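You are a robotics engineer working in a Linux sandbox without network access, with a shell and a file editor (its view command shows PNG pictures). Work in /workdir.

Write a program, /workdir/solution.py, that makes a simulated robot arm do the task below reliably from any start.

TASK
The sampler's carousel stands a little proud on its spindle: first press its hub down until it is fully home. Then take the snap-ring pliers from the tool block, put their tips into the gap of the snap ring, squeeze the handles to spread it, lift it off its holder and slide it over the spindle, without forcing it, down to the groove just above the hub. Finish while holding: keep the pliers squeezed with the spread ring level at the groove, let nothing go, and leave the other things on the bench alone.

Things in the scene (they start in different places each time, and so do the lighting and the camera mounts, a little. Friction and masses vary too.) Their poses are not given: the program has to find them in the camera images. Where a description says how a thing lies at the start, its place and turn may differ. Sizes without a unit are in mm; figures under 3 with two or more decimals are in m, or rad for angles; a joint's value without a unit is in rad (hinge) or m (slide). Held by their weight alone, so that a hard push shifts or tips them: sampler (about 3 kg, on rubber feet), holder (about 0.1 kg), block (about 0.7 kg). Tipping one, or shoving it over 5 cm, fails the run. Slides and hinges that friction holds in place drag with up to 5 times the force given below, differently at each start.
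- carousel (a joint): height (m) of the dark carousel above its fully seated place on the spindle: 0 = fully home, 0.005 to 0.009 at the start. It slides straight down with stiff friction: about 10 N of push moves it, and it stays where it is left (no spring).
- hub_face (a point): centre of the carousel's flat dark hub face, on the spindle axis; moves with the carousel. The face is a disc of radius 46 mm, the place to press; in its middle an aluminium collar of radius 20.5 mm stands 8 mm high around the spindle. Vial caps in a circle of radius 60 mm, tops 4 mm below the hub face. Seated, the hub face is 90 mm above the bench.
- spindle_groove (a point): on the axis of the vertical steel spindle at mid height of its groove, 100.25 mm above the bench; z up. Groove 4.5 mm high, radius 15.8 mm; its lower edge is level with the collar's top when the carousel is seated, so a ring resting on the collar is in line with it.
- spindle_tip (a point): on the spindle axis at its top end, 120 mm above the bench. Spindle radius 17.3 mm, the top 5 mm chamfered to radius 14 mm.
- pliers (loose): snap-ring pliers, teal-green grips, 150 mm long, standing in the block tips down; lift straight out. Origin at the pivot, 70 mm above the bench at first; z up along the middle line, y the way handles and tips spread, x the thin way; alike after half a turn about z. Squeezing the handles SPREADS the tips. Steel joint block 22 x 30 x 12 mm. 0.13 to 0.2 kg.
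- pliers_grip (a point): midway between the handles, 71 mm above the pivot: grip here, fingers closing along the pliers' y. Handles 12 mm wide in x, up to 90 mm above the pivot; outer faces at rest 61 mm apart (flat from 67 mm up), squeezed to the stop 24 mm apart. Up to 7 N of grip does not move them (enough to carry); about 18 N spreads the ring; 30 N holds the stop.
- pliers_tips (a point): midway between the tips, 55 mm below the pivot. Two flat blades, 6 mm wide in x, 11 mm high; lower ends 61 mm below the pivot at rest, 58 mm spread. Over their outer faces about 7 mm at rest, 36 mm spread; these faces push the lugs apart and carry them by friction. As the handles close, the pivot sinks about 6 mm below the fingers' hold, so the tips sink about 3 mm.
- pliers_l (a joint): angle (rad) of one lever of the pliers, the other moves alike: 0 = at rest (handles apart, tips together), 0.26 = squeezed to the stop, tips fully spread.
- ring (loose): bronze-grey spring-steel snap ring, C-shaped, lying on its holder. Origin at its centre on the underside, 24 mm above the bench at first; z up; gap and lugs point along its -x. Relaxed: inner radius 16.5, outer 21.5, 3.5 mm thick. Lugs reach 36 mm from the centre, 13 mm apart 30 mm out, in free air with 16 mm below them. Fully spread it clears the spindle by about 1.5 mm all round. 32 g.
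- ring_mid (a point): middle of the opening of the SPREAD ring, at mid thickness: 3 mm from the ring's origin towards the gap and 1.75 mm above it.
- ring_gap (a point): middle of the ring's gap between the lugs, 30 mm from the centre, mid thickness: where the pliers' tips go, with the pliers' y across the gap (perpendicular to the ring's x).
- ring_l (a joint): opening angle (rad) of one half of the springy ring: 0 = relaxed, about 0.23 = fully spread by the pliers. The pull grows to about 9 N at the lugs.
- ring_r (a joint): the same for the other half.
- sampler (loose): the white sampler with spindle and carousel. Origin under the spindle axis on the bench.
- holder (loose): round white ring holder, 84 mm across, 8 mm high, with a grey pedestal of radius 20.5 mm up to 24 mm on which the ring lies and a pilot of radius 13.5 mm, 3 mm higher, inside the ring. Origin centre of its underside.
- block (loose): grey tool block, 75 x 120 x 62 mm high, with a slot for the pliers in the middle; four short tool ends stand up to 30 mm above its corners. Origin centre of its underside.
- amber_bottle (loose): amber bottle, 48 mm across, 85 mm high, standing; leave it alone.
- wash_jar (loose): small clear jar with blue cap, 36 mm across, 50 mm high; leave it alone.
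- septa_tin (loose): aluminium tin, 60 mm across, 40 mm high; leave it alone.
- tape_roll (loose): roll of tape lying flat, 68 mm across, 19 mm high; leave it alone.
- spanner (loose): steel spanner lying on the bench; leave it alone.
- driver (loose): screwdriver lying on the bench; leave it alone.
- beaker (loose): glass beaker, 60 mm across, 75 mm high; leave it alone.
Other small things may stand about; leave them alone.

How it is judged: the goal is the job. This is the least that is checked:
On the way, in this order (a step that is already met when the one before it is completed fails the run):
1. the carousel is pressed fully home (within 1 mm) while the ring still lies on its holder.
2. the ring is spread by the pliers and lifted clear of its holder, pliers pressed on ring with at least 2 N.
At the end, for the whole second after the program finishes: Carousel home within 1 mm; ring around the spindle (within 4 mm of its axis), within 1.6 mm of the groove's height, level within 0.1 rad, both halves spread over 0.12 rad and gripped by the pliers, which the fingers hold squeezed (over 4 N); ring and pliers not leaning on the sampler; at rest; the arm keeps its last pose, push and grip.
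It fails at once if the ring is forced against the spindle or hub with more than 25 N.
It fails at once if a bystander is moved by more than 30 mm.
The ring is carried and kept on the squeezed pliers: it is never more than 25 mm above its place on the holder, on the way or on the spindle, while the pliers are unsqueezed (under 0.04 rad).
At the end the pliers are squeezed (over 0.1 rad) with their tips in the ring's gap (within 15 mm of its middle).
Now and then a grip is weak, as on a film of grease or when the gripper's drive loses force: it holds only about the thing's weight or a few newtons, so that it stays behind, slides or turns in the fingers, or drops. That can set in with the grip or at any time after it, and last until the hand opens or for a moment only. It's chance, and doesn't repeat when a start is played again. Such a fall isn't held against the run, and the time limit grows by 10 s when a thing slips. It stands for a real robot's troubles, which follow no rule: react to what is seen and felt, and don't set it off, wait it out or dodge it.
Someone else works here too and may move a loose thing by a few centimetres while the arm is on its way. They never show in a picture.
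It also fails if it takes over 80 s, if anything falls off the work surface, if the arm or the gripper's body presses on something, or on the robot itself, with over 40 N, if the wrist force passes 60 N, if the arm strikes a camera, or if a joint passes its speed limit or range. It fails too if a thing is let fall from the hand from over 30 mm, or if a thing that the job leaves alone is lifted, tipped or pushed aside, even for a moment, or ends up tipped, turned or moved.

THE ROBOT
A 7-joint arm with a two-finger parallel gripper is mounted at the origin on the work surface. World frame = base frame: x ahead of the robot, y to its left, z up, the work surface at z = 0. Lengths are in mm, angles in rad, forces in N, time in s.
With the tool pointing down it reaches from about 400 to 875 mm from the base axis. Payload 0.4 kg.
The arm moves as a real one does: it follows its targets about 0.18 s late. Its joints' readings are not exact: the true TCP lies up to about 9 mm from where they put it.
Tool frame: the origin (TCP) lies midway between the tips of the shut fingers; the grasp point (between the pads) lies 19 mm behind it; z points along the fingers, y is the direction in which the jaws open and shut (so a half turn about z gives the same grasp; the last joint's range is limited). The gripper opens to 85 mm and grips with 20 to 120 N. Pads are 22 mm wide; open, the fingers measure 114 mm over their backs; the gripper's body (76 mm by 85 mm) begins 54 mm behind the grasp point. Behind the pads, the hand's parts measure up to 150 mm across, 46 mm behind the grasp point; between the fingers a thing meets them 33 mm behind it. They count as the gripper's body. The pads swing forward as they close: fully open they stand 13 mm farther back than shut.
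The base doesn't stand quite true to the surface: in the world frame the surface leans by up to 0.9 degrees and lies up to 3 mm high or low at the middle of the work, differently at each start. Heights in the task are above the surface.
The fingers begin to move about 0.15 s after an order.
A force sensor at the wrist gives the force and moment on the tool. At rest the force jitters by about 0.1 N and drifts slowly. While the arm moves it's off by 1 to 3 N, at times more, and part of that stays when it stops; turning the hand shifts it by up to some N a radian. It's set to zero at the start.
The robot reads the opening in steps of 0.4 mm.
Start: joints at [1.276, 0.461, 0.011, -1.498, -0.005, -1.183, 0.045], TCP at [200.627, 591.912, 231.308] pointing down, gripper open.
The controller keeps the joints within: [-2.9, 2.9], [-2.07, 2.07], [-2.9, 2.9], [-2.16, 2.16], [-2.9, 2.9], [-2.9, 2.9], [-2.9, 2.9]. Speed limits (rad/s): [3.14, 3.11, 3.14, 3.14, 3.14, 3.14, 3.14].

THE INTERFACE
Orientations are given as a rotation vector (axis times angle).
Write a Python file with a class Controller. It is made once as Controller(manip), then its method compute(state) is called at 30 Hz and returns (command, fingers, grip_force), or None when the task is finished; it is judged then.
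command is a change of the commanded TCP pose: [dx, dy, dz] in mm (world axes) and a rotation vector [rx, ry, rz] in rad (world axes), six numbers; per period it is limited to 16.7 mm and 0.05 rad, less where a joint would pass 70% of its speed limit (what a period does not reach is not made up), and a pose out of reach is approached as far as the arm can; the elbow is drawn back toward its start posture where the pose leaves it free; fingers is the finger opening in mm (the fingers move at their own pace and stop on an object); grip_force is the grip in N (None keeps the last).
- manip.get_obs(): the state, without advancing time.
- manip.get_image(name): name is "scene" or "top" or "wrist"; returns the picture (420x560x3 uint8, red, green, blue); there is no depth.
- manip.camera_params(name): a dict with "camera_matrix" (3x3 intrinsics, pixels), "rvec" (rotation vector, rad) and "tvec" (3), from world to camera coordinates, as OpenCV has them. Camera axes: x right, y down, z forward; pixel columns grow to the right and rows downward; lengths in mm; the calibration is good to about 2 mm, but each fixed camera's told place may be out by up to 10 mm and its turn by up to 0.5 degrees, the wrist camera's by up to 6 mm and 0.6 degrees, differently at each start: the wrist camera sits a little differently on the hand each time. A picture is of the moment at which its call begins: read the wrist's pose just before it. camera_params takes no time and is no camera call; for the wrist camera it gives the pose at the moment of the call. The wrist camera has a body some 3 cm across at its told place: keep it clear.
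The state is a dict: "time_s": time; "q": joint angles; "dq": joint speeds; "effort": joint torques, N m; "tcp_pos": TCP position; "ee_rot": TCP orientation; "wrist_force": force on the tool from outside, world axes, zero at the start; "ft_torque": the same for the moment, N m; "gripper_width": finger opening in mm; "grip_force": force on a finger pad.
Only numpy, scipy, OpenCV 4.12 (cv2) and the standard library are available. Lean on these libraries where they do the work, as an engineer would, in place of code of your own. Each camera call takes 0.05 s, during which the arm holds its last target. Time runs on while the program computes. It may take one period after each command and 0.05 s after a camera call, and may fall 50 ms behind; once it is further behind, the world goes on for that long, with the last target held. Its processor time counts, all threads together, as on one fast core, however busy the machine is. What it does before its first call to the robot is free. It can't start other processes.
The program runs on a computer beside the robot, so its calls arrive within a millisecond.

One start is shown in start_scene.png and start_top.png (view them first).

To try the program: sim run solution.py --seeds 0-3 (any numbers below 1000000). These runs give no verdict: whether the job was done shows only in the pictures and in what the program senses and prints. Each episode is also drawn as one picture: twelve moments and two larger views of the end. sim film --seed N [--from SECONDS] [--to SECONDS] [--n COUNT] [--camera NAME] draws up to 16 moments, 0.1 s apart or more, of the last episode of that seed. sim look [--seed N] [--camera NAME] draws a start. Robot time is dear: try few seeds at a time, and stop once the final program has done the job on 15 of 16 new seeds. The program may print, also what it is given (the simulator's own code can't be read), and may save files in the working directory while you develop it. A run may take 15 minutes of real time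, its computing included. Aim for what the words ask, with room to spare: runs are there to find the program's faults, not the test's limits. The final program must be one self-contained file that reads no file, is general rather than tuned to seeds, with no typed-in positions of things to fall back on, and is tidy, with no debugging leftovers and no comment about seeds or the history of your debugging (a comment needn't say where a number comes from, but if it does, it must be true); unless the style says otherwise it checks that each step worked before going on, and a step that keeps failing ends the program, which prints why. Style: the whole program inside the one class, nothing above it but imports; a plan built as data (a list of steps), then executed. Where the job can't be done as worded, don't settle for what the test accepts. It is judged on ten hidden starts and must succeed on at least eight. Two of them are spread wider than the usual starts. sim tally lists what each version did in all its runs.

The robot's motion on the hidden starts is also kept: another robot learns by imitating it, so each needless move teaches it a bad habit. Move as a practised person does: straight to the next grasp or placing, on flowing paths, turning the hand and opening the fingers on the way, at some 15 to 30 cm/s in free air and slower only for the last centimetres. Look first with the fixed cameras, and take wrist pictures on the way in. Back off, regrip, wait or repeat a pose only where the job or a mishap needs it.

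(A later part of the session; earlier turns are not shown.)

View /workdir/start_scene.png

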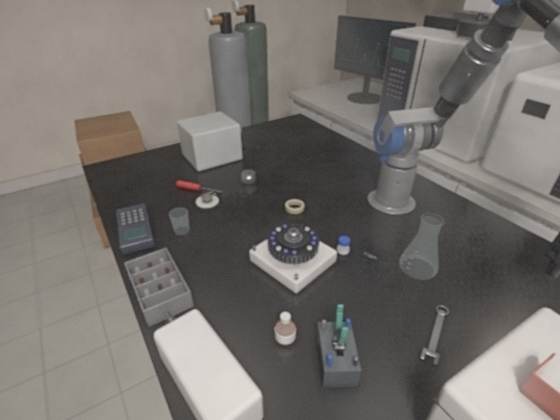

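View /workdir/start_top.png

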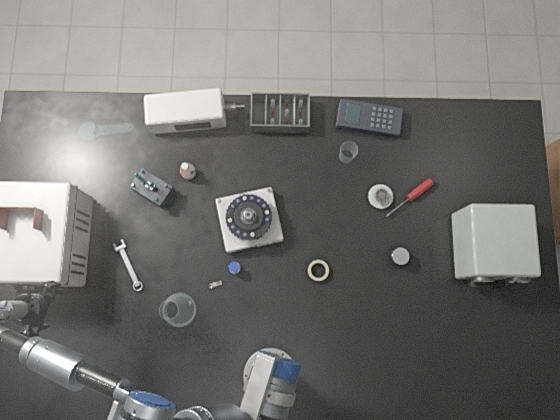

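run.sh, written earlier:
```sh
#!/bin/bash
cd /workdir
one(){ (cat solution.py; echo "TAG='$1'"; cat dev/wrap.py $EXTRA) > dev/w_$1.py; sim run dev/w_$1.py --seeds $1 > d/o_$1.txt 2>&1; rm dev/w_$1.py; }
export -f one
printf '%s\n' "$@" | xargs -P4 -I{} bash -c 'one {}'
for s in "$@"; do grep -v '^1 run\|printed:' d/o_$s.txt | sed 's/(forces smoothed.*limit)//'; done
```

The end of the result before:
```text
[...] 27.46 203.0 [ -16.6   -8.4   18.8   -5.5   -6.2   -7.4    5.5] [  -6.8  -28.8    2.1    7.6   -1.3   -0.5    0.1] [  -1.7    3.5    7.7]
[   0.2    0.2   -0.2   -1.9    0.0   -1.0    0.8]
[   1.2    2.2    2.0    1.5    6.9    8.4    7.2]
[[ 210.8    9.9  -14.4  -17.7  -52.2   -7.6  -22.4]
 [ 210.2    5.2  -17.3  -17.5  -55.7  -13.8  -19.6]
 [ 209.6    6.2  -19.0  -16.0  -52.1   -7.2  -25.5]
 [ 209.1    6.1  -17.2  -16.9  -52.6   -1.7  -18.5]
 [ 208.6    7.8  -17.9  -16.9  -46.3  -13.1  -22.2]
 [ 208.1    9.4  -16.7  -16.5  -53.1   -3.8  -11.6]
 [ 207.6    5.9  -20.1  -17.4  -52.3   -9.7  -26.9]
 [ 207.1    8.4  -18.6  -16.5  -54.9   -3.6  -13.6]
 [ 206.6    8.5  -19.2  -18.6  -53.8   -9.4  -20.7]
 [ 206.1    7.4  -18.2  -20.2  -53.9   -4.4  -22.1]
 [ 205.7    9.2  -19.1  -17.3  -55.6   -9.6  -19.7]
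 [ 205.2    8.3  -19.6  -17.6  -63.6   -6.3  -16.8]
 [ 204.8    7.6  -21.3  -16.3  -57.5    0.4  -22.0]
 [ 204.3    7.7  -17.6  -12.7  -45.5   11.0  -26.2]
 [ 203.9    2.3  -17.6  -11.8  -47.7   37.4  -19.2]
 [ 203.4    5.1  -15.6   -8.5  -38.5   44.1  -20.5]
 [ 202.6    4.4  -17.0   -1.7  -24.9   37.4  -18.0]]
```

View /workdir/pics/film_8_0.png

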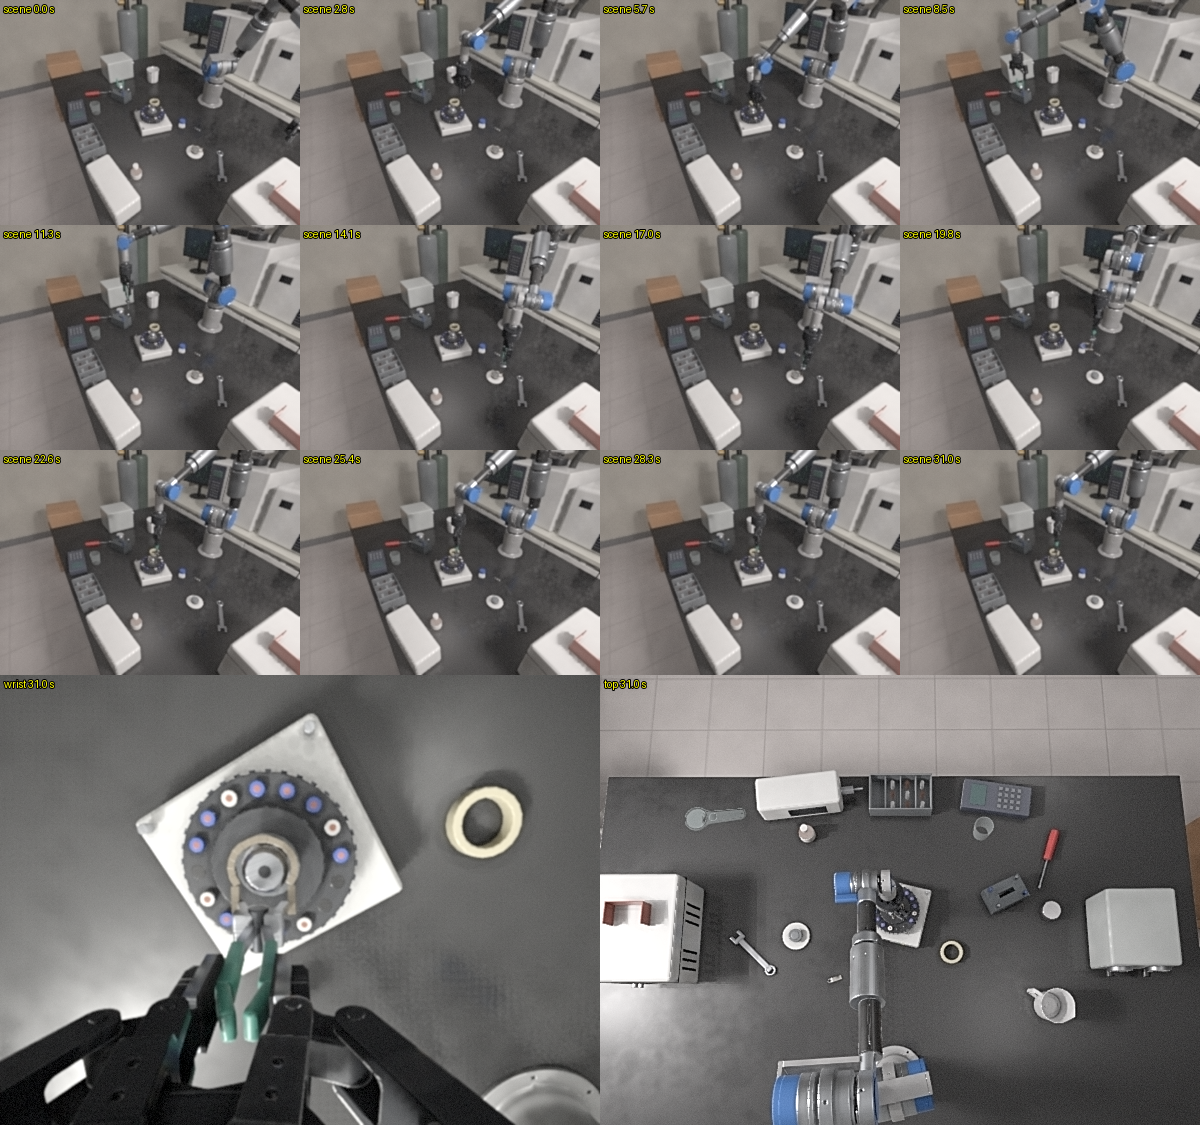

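```bash
cd /workdir; cat >> dev/u.py <<'E'
def ctl(D):
    import importlib,solution
    class M:
        k=0
        def get_obs(s): return D['shot'][s.k][2]
        def camera_params(s,n): return D['shot'][s.k][3]
        def get_image(s,n): return D['shot'][s.k][4]
    m=M();c=solution.Controller(m)
    def view(k):
        m.k=k;c.mount=D['shot'][k][5].copy();return c._view(D['shot'][k][1])
    return c,view
E
python3 - <<'E'
from dev.u import *
D=load('a');c,view=ctl(D);out=[]
for ks in([77,78,79],[73],[84],[88],[89],[92]):
    acc=0
    for k in ks:
        v=c._in_hand(view(k));g=c._grid([20,6,-107.5],34,34,.1)[::-1,::-1]
        acc=acc+cv2.remap(D['shot'][k][4].astype('f4'),c._project(v,g).astype('f4'),None,cv2.INTER_LANCZOS4)/len(ks)
    acc[::50,::3]=(255,0,0);acc[::3,::50]=(255,0,0);out.append(np.clip(acc,0,255).astype('u1')[...,::-1])
cv2.imwrite('d/m.png',np.vstack([np.hstack(out[:3]),np.hstack(out[3:])]))
E
```

View /workdir/d/m.png

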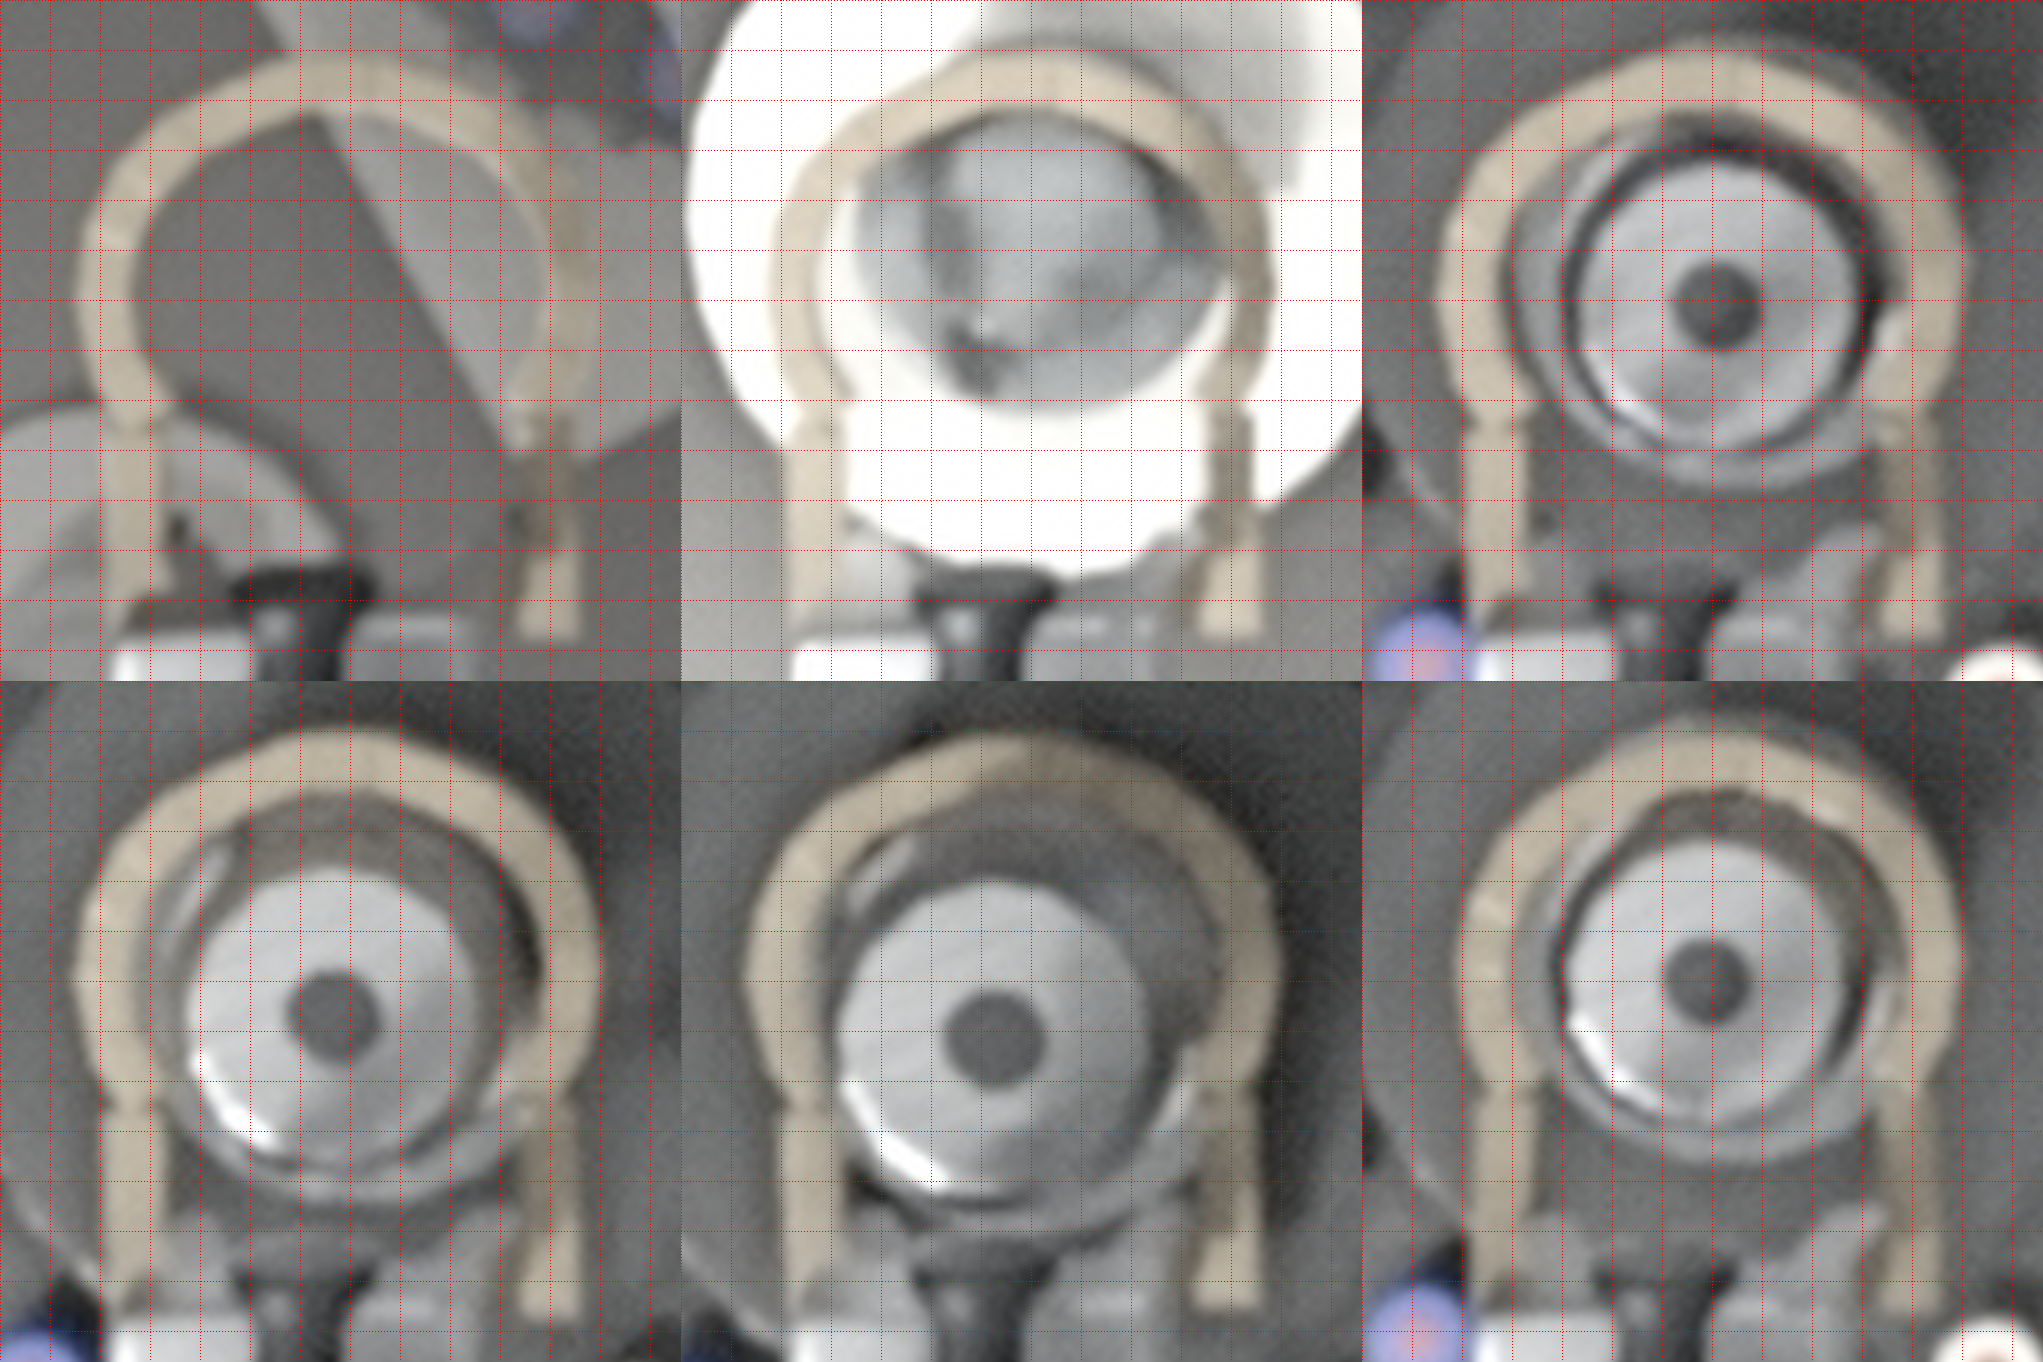

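```bash
cd /workdir; cat > dev/fine.py <<'E'
from dev.u import *
from scipy import ndimage
from scipy.optimize import least_squares
import sys
np.set_printoptions(formatter={'float':lambda x:('%6.3f' if abs(x)<1 else '%6.2f')%x})
def line(c,spread):
    arc=c._circle(np.linspace(0.1,2.2,36));lx=np.linspace(-20,-33,12)
    P=np.r_[19*arc,np.c_[lx,9.05+.23*(lx+30),0*lx]];N=np.r_[arc,np.tile([-.224,.975,0],(12,1))]
    h=np.array([19,0,0]);T=c._turn(-spread).T;P=(P-h)@T+h;N=N@T
    return np.r_[P,P*[1,-1,1]]+[0,0,1.75],np.r_[N,N*[1,-1,1]]
def fine(c,v,x0,stiff):
    x=np.r_[x0,0];o=np.arange(-1.6,1.61,.05)
    for it in range(2):
        def edges(x):
            P,N=line(c,x[6]);return np.r_[P+2.5*N,P-2.5*N],np.r_[N,-N]
        P,N=edges(x);pr=c._place(x,P[:,None]+o[:,None]*N[:,None]);px=c._project(v,pr)
        a=px[:,-1]-px[:,0];a/=np.linalg.norm(a,axis=1,keepdims=True)
        g=[cv2.remap(cv2.Sobel(v.red,-1,*k,ksize=1)/2,px.astype('f4'),None,cv2.INTER_LANCZOS4) for k in((1,0),(0,1))]
        s=-(g[0]*a[:,:1]+g[1]*a[:,1:]);k=s.argmax(1);ok=(s.max(1)>6)&(k>0)&(k<len(o)-1);e=px[np.arange(len(k)),k]
        if ok.sum()<50: return np.zeros(10),None
        f=least_squares(lambda x:np.r_[(((c._project(v,c._place(x,edges(x)[0]))-e)*a).sum(1)+x[7])*ok,stiff*(x[:7]-x0)],x,loss='soft_l1',f_scale=.3,x_scale=[1,1,3,.03,.1,.1,.03,1]);x=f.x
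    return np.r_[x,ok.mean(),np.median(abs(f.fun[:-7][ok]))],np.where(ok,f.fun[:-7],np.nan)
if __name__=='__main__':
  for sd in sys.argv[1:]:
    D=load(sd);c,view=ctl(D);R=[]
    for t,i,n,o,_,S in D['ev']:
        if n=='_see_held_ring':
            x=S['held_ring'].copy();x[6]=.235;x[4:6]=0;v=c._in_hand(view(i))
            a,r=fine(c,v,x,np.array([0,0,0,0,300,0,300]));b,_=fine(c,v,x,np.array([0,0,0,0,300,300,300]))
            print(i,'%.0f'%v.hand_pos[2],a,b[:3]);R+=[r] if r is not None else []
    np.set_printoptions(formatter={'float':lambda x:'%4.1f'%x},linewidth=260)
    if len(sys.argv)==2: print(np.nanmedian(R[2:12],0).reshape(4,-1))
E
python3 -W ignore -m dev.fine a
```

```text
73 150 [ 24.63   7.20 -109.22  0.099 -0.000  0.346  0.235  0.192  0.474  0.345] [ 25.71   6.31 -103.31]
74 183 [ 23.96   8.44 -118.44  0.108  0.000  0.432  0.239  0.267  0.458  0.442] [ 24.23   7.36 -114.86]
75 233 [ 25.52   4.84 -102.27 -0.009 -0.000 -0.000  0.238  0.033  0.479  0.387] [ 25.73   4.67 -101.40]
76 266 [ 24.67   6.35 -105.62  0.062 -0.000  0.129  0.235  0.264  0.583  0.283] [ 25.08   6.29 -105.06]
77 277 [ 24.08   6.47 -110.32  0.044 -0.000  0.149  0.240  0.287  0.870  0.233] [ 24.10   6.56 -111.68]
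78 279 [ 24.08   6.48 -110.46  0.045 -0.000  0.189  0.241  0.336  0.906  0.252] [ 23.78   6.74 -113.51]
79 279 [ 25.16   5.81 -107.65  0.041 -0.000  0.304  0.235  0.369  0.557  0.263] [ 25.98   4.13 -99.52]
80 276 [ 24.64   6.34 -106.53  0.046 -0.000  0.141  0.235  0.220  0.708  0.352] [ 25.00   6.27 -105.42]
81 259 [ 24.79   6.00 -107.88  0.042  0.000  0.182  0.235  0.384  0.823  0.313] [ 24.80   5.98 -108.86]
82 242 [ 23.70   6.89 -114.28  0.032 -0.000  0.108  0.251  0.553  0.906  0.264] [ 23.68   6.95 -115.31]
83 236 [ 24.00   6.61 -112.58  0.030 -0.000  0.127  0.248  0.526  0.906  0.236] [ 23.77   6.80 -114.55]
84 231 [ 24.20   6.45 -111.74  0.031 -0.000  0.150  0.247  0.475  0.875  0.229] [ 23.99   6.63 -113.78]
85 227 [ 24.15   6.56 -111.66  0.034 -0.000  0.156  0.246  0.494  0.911  0.249] [ 24.06   6.68 -113.37]
86 224 [ 24.49   6.35 -109.54  0.042 -0.000  0.198  0.240  0.395  0.911  0.251] [ 24.21   6.59 -112.50]
87 220 [ 24.54   6.39 -109.69  0.046  0.000  0.217  0.240  0.406  0.927  0.216] [ 24.23   6.64 -113.01]
88 217 [ 24.51   6.32 -109.05  0.046 -0.000  0.202  0.238  0.425  0.922  0.229] [ 24.21   6.58 -112.48]
89 202 [ 25.01   6.41 -107.14  0.034 -0.000  0.089  0.241  0.457  0.880  0.245] [ 24.89   6.52 -108.65]
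90 203 [ 25.64   6.37 -102.99  0.061 -0.000  0.108  0.235  0.327  0.839  0.321] [ 25.69   6.46 -104.20]
91 222 [ 23.30   6.80 -121.54  0.025  0.000  0.312  0.248  0.359  0.911  0.279] [ 23.10   7.18 -125.66]
92 233 [ 23.30   6.54 -119.18  0.026 -0.000  0.322  0.246  0.281  0.865  0.281] [ 22.78   6.84 -123.82]
[[-1.3 -0.6  nan -1.6 -1.0 -0.6 -0.2 -0.1  0.1  0.2  0.2  0.1  0.0 -0.0  0.0  0.1  0.1 -0.1 -0.3 -0.0  0.1  0.1  0.0 -0.1  0.0  0.1  0.2  0.2  0.1  0.0  0.1  0.2  0.3  0.2  0.1 -0.1 -0.5 -0.4 -0.3 -0.3 -0.4 -0.3 -0.3 -0.1 -0.0  0.0  0.0  0.1]
 [-1.5 -1.2 -0.3 -1.4 -0.8 -0.3 -0.0  0.2  0.4  0.6  0.7  0.7  0.4  0.6  0.6  0.5  0.3  0.4  0.3  0.1 -0.1 -0.2  0.1  0.0 -0.0 -0.2 -0.0  0.0 -0.0 -0.1 -0.1 -0.0 -0.0  0.0 -0.0 -0.3 -0.0 -0.1  0.0  0.0  0.0 -0.0 -0.2 -0.2 -0.1  0.0  0.2  0.2]
 [ 2.2  1.9  1.6  1.0  0.7  0.5  0.2  0.1 -0.2 -0.2 -0.1 -0.2 -0.1 -0.2 -0.3 -0.4 -0.3 -0.2 -0.2 -0.1 -0.2 -0.2 -0.0  0.0 -0.0 -0.1 -0.0  0.0  0.1  0.1  0.0 -0.0 -0.1 -0.3 -0.1 -0.1  0.2  0.3  0.2  0.1  0.0 -0.0  0.2  0.0 -0.5 -0.9 -0.6 -0.7]
 [ 2.1  1.9  1.4  1.1  0.7  0.4  0.1 -0.3 -0.5 -0.6 -0.7 -0.6 -0.5 -0.6 -0.5 -0.6 -0.6 -0.5 -0.4 -0.3 -0.4 -0.4 -0.3 -0.2 -0.0  0.0 -0.0  0.0  0.2  0.2  0.3  0.2  0.0  0.0  0.1 -0.1  0.2  0.2  0.3  0.7  0.8  0.9  0.9  0.4  0.7  0.8  0.6  0.2]]
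```

```bash
cd /workdir; cat > dev/shape.py <<'E'
from dev.u import *
from scipy.optimize import least_squares
np.set_printoptions(formatter={'float':lambda x:('%6.3f' if abs(x)<1 else '%6.2f')%x})
D=load('a');c,view=ctl(D)
def edges(sp,sh):
    ha,ly,sl,R=sh
    an=np.linspace(0.03,2.2,36);arc=c._circle(an);lx=np.linspace(-20,-33,12)
    P=np.r_[R*arc,np.c_[lx,ly+sl*(lx+30),0*lx]];N=np.r_[arc,np.tile([-.224,.975,0],(12,1))]
    h=19*c._circle(np.array(ha));T=c._turn(-sp).T;m=np.r_[an>ha,[True]*12];P[m]=(P[m]-h)@T+h;N[m]=N[m]@T
    P,N=np.r_[P,P*[1,-1,1]]+[0,0,1.75],np.r_[N,N*[1,-1,1]]
    return np.r_[P+2.5*N,P-2.5*N],np.r_[N,-N]
def meas(v,x,sp,sh):
    o=np.arange(-1.6,1.61,.05);P,N=edges(sp,sh);px=c._project(v,c._place(x,P[:,None]+o[:,None]*N[:,None]))
    a=px[:,-1]-px[:,0];a/=np.linalg.norm(a,axis=1,keepdims=True)
    g=[cv2.remap(cv2.Sobel(v.red,-1,*k,ksize=1)/2,px.astype('f4'),None,cv2.INTER_LANCZOS4) for k in((1,0),(0,1))]
    s=-(g[0]*a[:,:1]+g[1]*a[:,1:]);k=s.argmax(1);ok=(s.max(1)>6)&(k>0)&(k<len(o)-1);return px[np.arange(len(k)),k],a,ok
for free in(1,0):
 for k in(77,78,82,84,86,88,89,91,92):
    v=c._in_hand(view(k));x=np.array([26,6,-108,.03,0,0,.23,.3,.35,9.05,.23])
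    for it in range(3):
        e,a,ok=meas(v,x,x[6],[*x[8:],19])
        f=least_squares(lambda x:np.r_[(((c._project(v,c._place(x,edges(x[6],[*x[8:],19])[0]))-e)*a).sum(1)+x[7])*ok,[x[4]*100,(x[9]-9.05)*10,(x[10]-.23)*100,x[5]*100*free,(x[8]-.35)*100*(1-free)]*30],x,loss='soft_l1',f_scale=.3,x_scale='jac');x=f.x
    print(k,x,np.median(abs(f.fun[:192][ok])))
    if k==78: print(np.round(f.fun[:192].reshape(4,-1)*10).astype(int))
E
python3 -m dev.shape
```

```text
77 [ 26.60   6.52 -111.00  0.024  0.000  0.000  0.262  0.331  0.546   9.05  0.230] 0.126952954435279
78 [ 26.60   6.55 -111.39  0.024  0.000  0.000  0.265  0.356  0.550   9.05  0.230] 0.14280829518902655
[[  2   1  -1  -1  -2   0   2   1  -1  -1   1   1   1   1  -1   0   0   0  -1   0   2   2   2   1   1   2   2   3   2   0   0   2   2   1   0  -2  -6  -5  -3  -3  -3  -3  -4  -3  -2   1   1   1]
 [  1  -1  -1  -3  -1   0   1  -2  -4  -4  -3  -1  -2  -6 -11  -7  -2  -1  -1  -1  -1  -2   1   0   0   1   1   1   1   1   2   2   2   2   2  -2   5   0   0   0   0   0   0   0   1   3   6   7]
 [ -4  -3  -1  -1  -1  -3  -1   1   1   1  -1  -1   0  -1  -1  -3  -3  -3  -2  -2  -2  -3  -1   1   1   1   1   1   1   3   3   3   3   4   4   4   3   3   2   3   1  -3  -5  -1  -2  -7 -12 -14]
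 [ -4  -3   0   1   1   1   1   2   3   1   0   0   1   2   1   0  -1  -1   0   1  -1  -2  -1   0   2   1   0   0   1   2   2   0  -2  -2   0   0  -3   0   0   0   0   7   4   8   0   1   2   0]]
82 [ 26.60   6.78 -113.03  0.021 -0.000 -0.000  0.267  0.563  0.568   9.05  0.230] 0.18821094476539246
84 [ 26.67   6.67 -112.66  0.018 -0.000 -0.000  0.267  0.521  0.559   9.05  0.230] 0.15602558475722417
86 [ 27.01   6.34 -110.02  0.017  0.000  0.000  0.262  0.437  0.554   9.05  0.230] 0.17648393534319684
88 [ 27.09   6.35 -110.03  0.020  0.000  0.000  0.262  0.462  0.567   9.05  0.230] 0.18277204575526548
89 [ 27.25   6.47 -107.57  0.025  0.000 -0.000  0.257  0.410  0.485   9.05  0.230] 0.18771599221126367
91 [ 25.01   7.08 -126.16 -0.014  0.000  0.000  0.278  0.433  0.480   9.05  0.230] 0.2819990936503058
92 [ 25.87   6.45 -120.87 -0.017  0.000  0.000  0.276  0.336  0.591   9.05  0.230] 0.31579864353803927
77 [ 25.64   6.63 -111.41  0.040 -0.000  0.138  0.247  0.316  0.350   9.05  0.230] 0.2389959024209978
78 [ 25.62   6.65 -111.68  0.043 -0.000  0.159  0.249  0.350  0.350   9.05  0.230] 0.2757833807249068
[[ -6  -8 -10 -10 -11  -8  -6  -1  -1   3   3   2   2   1   0   0   0  -1  -1  -1   1   1   1   0   0   2   2   4   2   0   2   4   4   4   2   2  -6  -4  -3  -3  -3  -4  -4  -2   0   0   0  -2]
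 [ -7  -8  -8 -11  -8  -7  -4  -1   1   3   3   5   5   2  -5  -3   2   3   4   2   2   1   1   1   1   1   1   0   1  -1  -1  -1   0  -1  -1  -4   4   0   0   0   0   0  -2  -2   0   2   6   6]
 [  4   6   7   7   7   6   4   2  -2  -3  -3  -3  -3  -3  -3  -5  -5  -4  -3  -3  -3  -3  -1   1   1   1   0   1   1   2   1   1   1   2   2   1   3   2   3   3  -1  -4  -1  -1  -6 -11 -14   0]
 [  4   4   6   7   7   8   4   0  -4  -6  -7  -7  -6  -5  -5  -5  -6  -6  -6  -4  -3  -5  -5  -3  -1   1   0  -1   1   3   3   3   1   0   1   3  -1   0   0   0   0   9   7  12   5   4   5   1]]
82 [ 25.34   7.03 -115.20  0.031 -0.000  0.086  0.258  0.577  0.350   9.05  0.230] 0.27121850589840135
84 [ 25.73   6.67 -113.29  0.029 -0.000  0.114  0.255  0.514  0.350   9.05  0.230] 0.2522073739870697
86 [ 26.04   6.49 -110.64  0.038 -0.000  0.168  0.246  0.430  0.350   9.05  0.230] 0.291491590069681
88 [ 26.06   6.45 -110.11  0.043 -0.000  0.171  0.244  0.432  0.350   9.05  0.230] 0.25606234513657733
89 [ 26.54   6.57 -108.39  0.032 -0.000  0.059  0.249  0.461  0.350   9.05  0.230] 0.2452376514769768
91 [ 24.45   6.97 -123.83  0.019 -0.000  0.259  0.257  0.420  0.350   9.05  0.230] 0.2316817295877714
92 [ 24.69   6.71 -121.47  0.018 -0.000  0.272  0.254  0.302  0.350   9.05  0.230] 0.29217574348653497
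```

```bash
cd /workdir; python3 - <<'E'
from dev.u import *
np.set_printoptions(formatter={'float':lambda x:'%7.2f'%x})
L=[l[0] for l in pickle.load(open('d/p2.pkl','rb'))[1]]
def av(L,a,b):
    S=[s for s in L if a<s['time_s']<b];T=(Rot.from_rotvec(S[0]['ee_rot'])*Rot.from_euler('x',np.pi)).as_matrix()
    return np.mean([np.r_[s['wrist_force']@T,s['ft_torque']@T*1e3,s['tcp_pos'][2]] for s in S],0)
print(av(L,6.3,6.5)-av(L,4,4.7), av(L,11.3,11.5)-av(L,10.3,10.6))
L=[l[1] for l in load('a')['log']];z=av(L,23,24.4)
for a,b in((24.55,24.75),(24.75,24.9),(24.9,25.05),(25.05,25.3),(25.3,25.8),(25.8,26.5),(26.5,27),(27,27.3),(27.3,27.6),(27.6,28),(28,28.5),(28.5,29),(29,29.5),(29.5,30.1),(30.1,30.3),(30.3,30.4),(30.4,30.5),(30.5,30.6)): print(a,av(L,a,b)-z*[1,1,1,1,1,1,0])
E
```

```text
[ -13.58    5.48   51.42 1071.59 2562.77   19.56  -13.43] [  -0.75    3.65    7.09  810.92  131.32   -8.31    1.44]
24.55 [  -0.20   -0.02    0.47  -12.57   22.72   -3.65  204.24]
24.75 [  -0.36   -0.10    0.73  -24.49   45.48    0.48  203.61]
24.9 [  -0.42   -0.12    1.28  -12.99   49.98   -3.30  202.75]
25.05 [  -0.43   -0.12    4.41  -67.43  102.19   -4.61  202.20]
25.3 [  -0.68   -0.07    7.21  -88.19  140.55   -8.04  202.02]
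25.8 [  -0.61    0.26   10.35    3.34  132.22   -6.22  201.83]
26.5 [  -0.33    0.72    8.89  180.41   29.45    0.98  201.90]
27 [   0.16    1.14    5.39  319.54  -58.45    3.86  202.10]
27.3 [   0.07    0.31    0.15   57.71  -44.51    3.36  203.28]
27.6 [  -0.08    0.02   -0.18    3.58    5.09    2.16  204.30]
28 [  -0.15   -0.03   -0.18   -0.91    3.35    2.43  204.64]
28.5 [  -0.04    0.02   -0.15    0.56    5.73   -0.97  204.99]
29 [  -0.02    0.07    0.11   20.01   -5.50    0.54  204.62]
29.5 [   0.10    0.75    0.91  163.76  -98.27   15.41  202.75]
30.1 [   0.38    0.91    1.14  191.95 -120.76   12.48  202.47]
30.3 [   0.48    0.75   -0.54  104.58 -106.31   11.09  202.79]
30.4 [   0.29    0.06   -2.50  -37.33  -40.66    3.23  212.27]
30.5 [   0.41   -0.51   -0.03  -15.39  -40.43  -12.84  220.38]
```

```bash
cd /workdir; cat > dev/ed.py <<'E'
import re
class Ed:
    def __init__(s): s.t=open('solution.py').read()
    def r(s,a,b):
        assert s.t.count(a)==1,(s.t.count(a),a); s.t=s.t.replace(a,b)
    def f(s,name,new):
        m=re.search(r'^    def %s\(.*?(?=^    (def |@|# ---)|\Z)'%name,s.t,re.S|re.M); assert m,name
        s.t=s.t[:m.start()]+(new.strip('\n')+'\n\n' if new else '')+s.t[m.end():]
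    def w(s): open('solution.py','w').write(s.t.rstrip()+'\n')
E
python3 - <<'E'
from dev.ed import Ed
e=Ed()
e.r('''        rot = Rotation.from_euler("z", self.target[3]) * self.TOOL_DOWN
        shift = self._limit(self.target[:3] + self.trim - self.sent_pos, 15.0)
        turn = self._limit((rot * self.sent_rot.inv()).as_rotvec(), 0.045)
''','''        pose = self.target + self.trim
        rot = Rotation.from_euler("z", pose[3]) * self.TOOL_DOWN
        shift = self._limit(pose[:3] - self.sent_pos, 12.5)
        turn = self._limit((rot * self.sent_rot.inv()).as_rotvec(), 0.045)
        # The last joint also has to undo the swing about the base: keep it under its speed limit.
        swing = np.cross(self.sent_pos, shift)[2] / np.sum(self.sent_pos[:2] ** 2)
        turn[2] = np.clip(turn[2], swing - 0.052, swing + 0.052)
''')
e.r("self.trim = np.zeros(3)","self.trim = np.zeros(4)")
e.r("270.0, 1.0, 900.0, 4.0","260.0, 0.9, 800.0, 3.0")
e.r('''axis=0)[:3] < 0.6
        self.trim += resting * 1.5 * self.dt * np.clip((self.target - self._hand_pose())[:3], -1, 1)''','''axis=0) < [0.8, 0.8, 0.3, 0.01]
        self.trim += resting * 1.2 * self.dt * np.clip(self.target - self._hand_pose(), -4, 4)''')
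e.r("70.0, 70.0, -55.5","70.0, 70.0, -56.0")
e.r("30.0, 0.23\n","30.0, 0.255\n")
e.f('_ring_line','''
    def _ring_line(self, spread):
        """Points along the middle of the ring's band and lugs, and their outward normals."""
        arc = self._circle(np.linspace(0.05, 2.15, 22))
        lug_x = np.linspace(-20, -29, 6)
        points = np.r_[self.RING_RADIUS * arc, np.c_[lug_x, 9.05 + 0.23 * (lug_x + self.GAP), 0 * lug_x]]
        normals = np.r_[arc, np.tile([-0.224, 0.975, 0], (len(lug_x), 1))]
        hinge, turn = self.RING_RADIUS * self._circle(np.array(0.55)), self._turn(-spread).T
        half = points[:, 0] < hinge[0]
        points[half], normals[half] = (points[half] - hinge) @ turn + hinge, normals[half] @ turn
        return np.r_[points, points * [1, -1, 1]], np.r_[normals, normals * [1, -1, 1]]
''')
e.r('''< self.CARRY + 1:''','''< self.CARRY + 2:''')
e.r('''        for _ in self._rise(hand[2] + 85, 200):''','''        yield from self._rise(hand[2] + 15, 50)
        for _ in self._rise(hand[2] + 85, 150):''')
e.f('_lift_ring','''
    def _lift_ring(self):
        """Squeeze as the hand rises, so that the sinking tips keep their height; then lift the ring."""
        view = self._view("wrist")
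        self._see_ring(view)
        centre = (self.ring.pose[:3] - view.hand_pos) @ view.hand_rot
        widths = np.linspace(self.CARRY, 32, 30)
        sinks = self._tip_reach(widths) - self._tip_reach(self.CARRY)
        start = view.hand_pos[2]
        lead, rises = 3.0, deque([0.0] * 4, maxlen=4)
        for _ in self._within(5, "the handles did not close"):
            if self.state["gripper_width"] < 26 and self.state["grip_force"] > 30:
                break
            rises.append(self._hand_pose()[2] - start)
            if rises[-1] > 0.8:
                lead = min(lead + 5 * self.dt, sinks[-1] + 0.6)
            self.target[2] = start + lead
            coming = rises[-1] + 1.3 * (rises[-1] - rises[0])  # by the time the fingers respond
            wanted = np.interp(coming, sinks, widths, right=self.SQUEEZED)
            self.opening = float(np.clip(wanted, self.opening - 50 * self.dt, self.opening))
            yield
        self.opening = self.SQUEEZED
        self.held_ring = np.r_[centre - [0, 0, sinks[-1]], 0, 0, 0, self.SPREAD]
        yield from self._rise(self.target[2] + 10, 40)
        yield from self._rise(self.target[2] + 30)
''')
e.r('''            if self._push(zero) > 2.5:
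                break
            self._steer(seat - [0, 0, 8, 0], climb=4)''','''            if self._push(zero) > 2.0:
                break
            self._steer(seat - [0, 0, 8, 0], climb=3)''')
e.r('''        seat[2] = self._hand_pose()[2] + 0.8
        yield from self._settle(seat, 0.2, 0.4)
''','''        print('DBG touch', self._now(), self._hand_pose()[2], self._hand_pose()[2] - seat[2])
        height = self._hand_pose()[2] + 0.9
        since = self._now()
        for _ in self._within(6, "the hand did not settle"):
            error = height - self._hand_pose()[2]
            if abs(error) > 0.25:
                since = self._now()
            elif self._now() - since > 0.4:
                break
            self.target[2] = height + 1.5 * error
            yield
''')
e.r("np.array([0, 0, 50, 0, 1e3, 1e3, 20])","np.array([0, 0, 50, 0, 1e3, 1e3, 1e3])")
e.r('''            def residuals(x):
                line = self._project(view, self._place(x, self._ring_line(x[6])[0]))
                return np.r_[np.sum((line - middle) * across, axis=1), stiffness * (x - start)]

            fit = least_squares(residuals, x, loss="soft_l1", f_scale=0.4, x_scale="jac", ftol=1e-3, max_nfev=12)
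            x = fit.x
''','''            def residuals(values):
                x[free] = values
                line = self._project(view, self._place(x, self._ring_line(x[6])[0]))
                return np.sum((line - middle) * across, axis=1)

            fit = least_squares(residuals, x[free], loss="soft_l1", f_scale=0.4, ftol=1e-4, max_nfev=20,
                                x_scale=np.array([1, 1, 1, 0.05, 0.05, 0.05, 0.05])[free])
            x[free] = fit.x
''')
e.t=e.t.replace("np.mean(found & (np.abs(fit.fun[:-7]) < 1))","np.mean(found & (np.abs(fit.fun) < 1))")
e.r("        x = start\n","        x = start.copy()\n")
e.r("def _fit_band(self, view, start, stiffness)","def _fit_band(self, view, start, free)")
e.r("np.array([0, 0, 50, 0, 1e3, 1e3, 1e3])","[0, 1, 3]");e.r("np.array([0, 0, 50, 0, 1e3, 1e3, 1])","[0, 1, 3, 6]")
e.w()
s=open('dev/wrap.py').read()
s=s.replace("s._shots.append(0);","s._shots.append(0)\n                if len(s._shots)%60==0: s._f.close(); s._f=open('d/r_%s.pkl%d'%(TAG,len(s._shots)//60),'wb')\n               ")
open('dev/wrap.py','w').write(s)
s=open('dev/u.py').read()
s=s.replace("    with open('d/r_%s.pkl'%s,'rb') as f:","    import glob\n    for f in [open(n,'rb') for n in sorted(glob.glob('d/r_%s.pkl*'%s)+glob.glob('/tmp/rec/r_%s.pkl*'%s))]:")
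open('dev/u.py','w').write(s)
E
mkdir -p /tmp/rec; mv d/r_* /tmp/rec; sed -i 's|^one(){ |one(){ rm -f /tmp/rec/r_$1.pkl*; |; s|rm dev/w_$1.py;|rm dev/w_$1.py; mv d/r_$1.pkl* /tmp/rec/;|' dev/run.sh; df -h /tmp | tail -1; time dev/run.sh 0 1 2 3
```

```text
/dev/vda        252G  2.6G   79G   4% /
seed 0: stopped at 15.72 s: the program stopped with an error, or used up its computing time (15.72 s, 0.11 s of it while the program computed)
  peaks : {'wrist_N': 26.52, 'joint_speed': 0.45}
    Traceback (most recent call last):
      File "/workdir/dev/w_0.py", line 788, in compute
        r=super().compute(st)
      File "/workdir/dev/w_0.py", line 82, in compute
        next(self.runner)
        ~~~~^^^^^^^^^^^^^
      File "/workdir/dev/w_0.py", line 103, in _execute
        yield from step()
      File "/workdir/dev/w_0.py", line 778, in g
        s._step=n; yield from f()
                   ^^^^^^^^^^^^^^
      File "/workdir/dev/w_0.py", line 223, in _lift_ring
        sinks = self._tip_reach(widths) - self._tip_reach(self.CARRY)
                ~~~~~~~~~~~~~~~^^^^^^^^
      File "/workdir/dev/w_0.py", line 402, in _tip_reach
        return (67 + 55) * np.cos(angle) + (30.5 - 3.5) * np.sin(angle) - self._pad_setback(max(width, 24))
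                                                                                            ~~~^^^^^^^^^^^
    ValueError: The truth value of an array with more than one element is ambiguous. Use a.any() or a.all()
seed 0 drawn, picture: /workdir/pics/film_10_0.png
seed 1: ran (26.46 s, 0.09 s of it while the program computed)
  peaks : {'wrist_N': 30.69, 'joint_speed': 0.3}
    20.4 s, enter gap: the wrist camera does not show the target
    21.9 s, enter gap: the wrist camera does not show the target
    23.4 s, enter gap: the wrist camera does not show the target
    25.0 s, enter gap: the wrist camera does not show the target
    Giving up: 'enter gap' failed 4 times.
seed 1 drawn, picture: /workdir/pics/film_11_1.png
seed 2: stopped at 16.47 s: the program stopped with an error, or used up its computing time (16.47 s, 0.11 s of it while the program computed)
  peaks : {'wrist_N': 33.14, 'joint_speed': 0.41}; upsets: ['sampler was moved 19 mm at 3.3 s']
    Traceback (most recent call last):
      File "/workdir/dev/w_2.py", line 788, in compute
        r=super().compute(st)
      File "/workdir/dev/w_2.py", line 82, in compute
        next(self.runner)
        ~~~~^^^^^^^^^^^^^
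      File "/workdir/dev/w_2.py", line 103, in _execute
        yield from step()
      File "/workdir/dev/w_2.py", line 778, in g
        s._step=n; yield from f()
                   ^^^^^^^^^^^^^^
      File "/workdir/dev/w_2.py", line 223, in _lift_ring
        sinks = self._tip_reach(widths) - self._tip_reach(self.CARRY)
                ~~~~~~~~~~~~~~~^^^^^^^^
      File "/workdir/dev/w_2.py", line 402, in _tip_reach
        return (67 + 55) * np.cos(angle) + (30.5 - 3.5) * np.sin(angle) - self._pad_setback(max(width, 24))
                                                                                            ~~~^^^^^^^^^^^
    ValueError: The truth value of an array with more than one element is ambiguous. Use a.any() or a.all()
seed 2 drawn, picture: /workdir/pics/film_12_2.png
seed 3: stopped at 15.09 s: the program stopped with an error, or used up its computing time (15.09 s, 0.09 s of it while the program computed)
  peaks : {'wrist_N': 36.47, 'joint_speed': 0.44}; upsets: ['sampler was moved 25 mm at 3.2 s']
    Traceback (most recent call last):
      File "/workdir/dev/w_3.py", line 788, in compute
        r=super().compute(st)
      File "/workdir/dev/w_3.py", line 82, in compute
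        next(self.runner)
        ~~~~^^^^^^^^^^^^^
      File "/workdir/dev/w_3.py", line 103, in _execute
        yield from step()
      File "/workdir/dev/w_3.py", line 778, in g
        s._step=n; yield from f()
                   ^^^^^^^^^^^^^^
      File "/workdir/dev/w_3.py", line 223, in _lift_ring
        sinks = self._tip_reach(widths) - self._tip_reach(self.CARRY)
                ~~~~~~~~~~~~~~~^^^^^^^^
      File "/workdir/dev/w_3.py", line 402, in _tip_reach
        return (67 + 55) * np.cos(angle) + (30.5 - 3.5) * np.sin(angle) - self._pad_setback(max(width, 24))
                                                                                            ~~~^^^^^^^^^^^
    ValueError: The truth value of an array with more than one element is ambiguous. Use a.any() or a.all()
seed 3 drawn, picture: /workdir/pics/film_9_3.png

real	1m9.488s
user	0m0.193s
sys	0m0.080s
```

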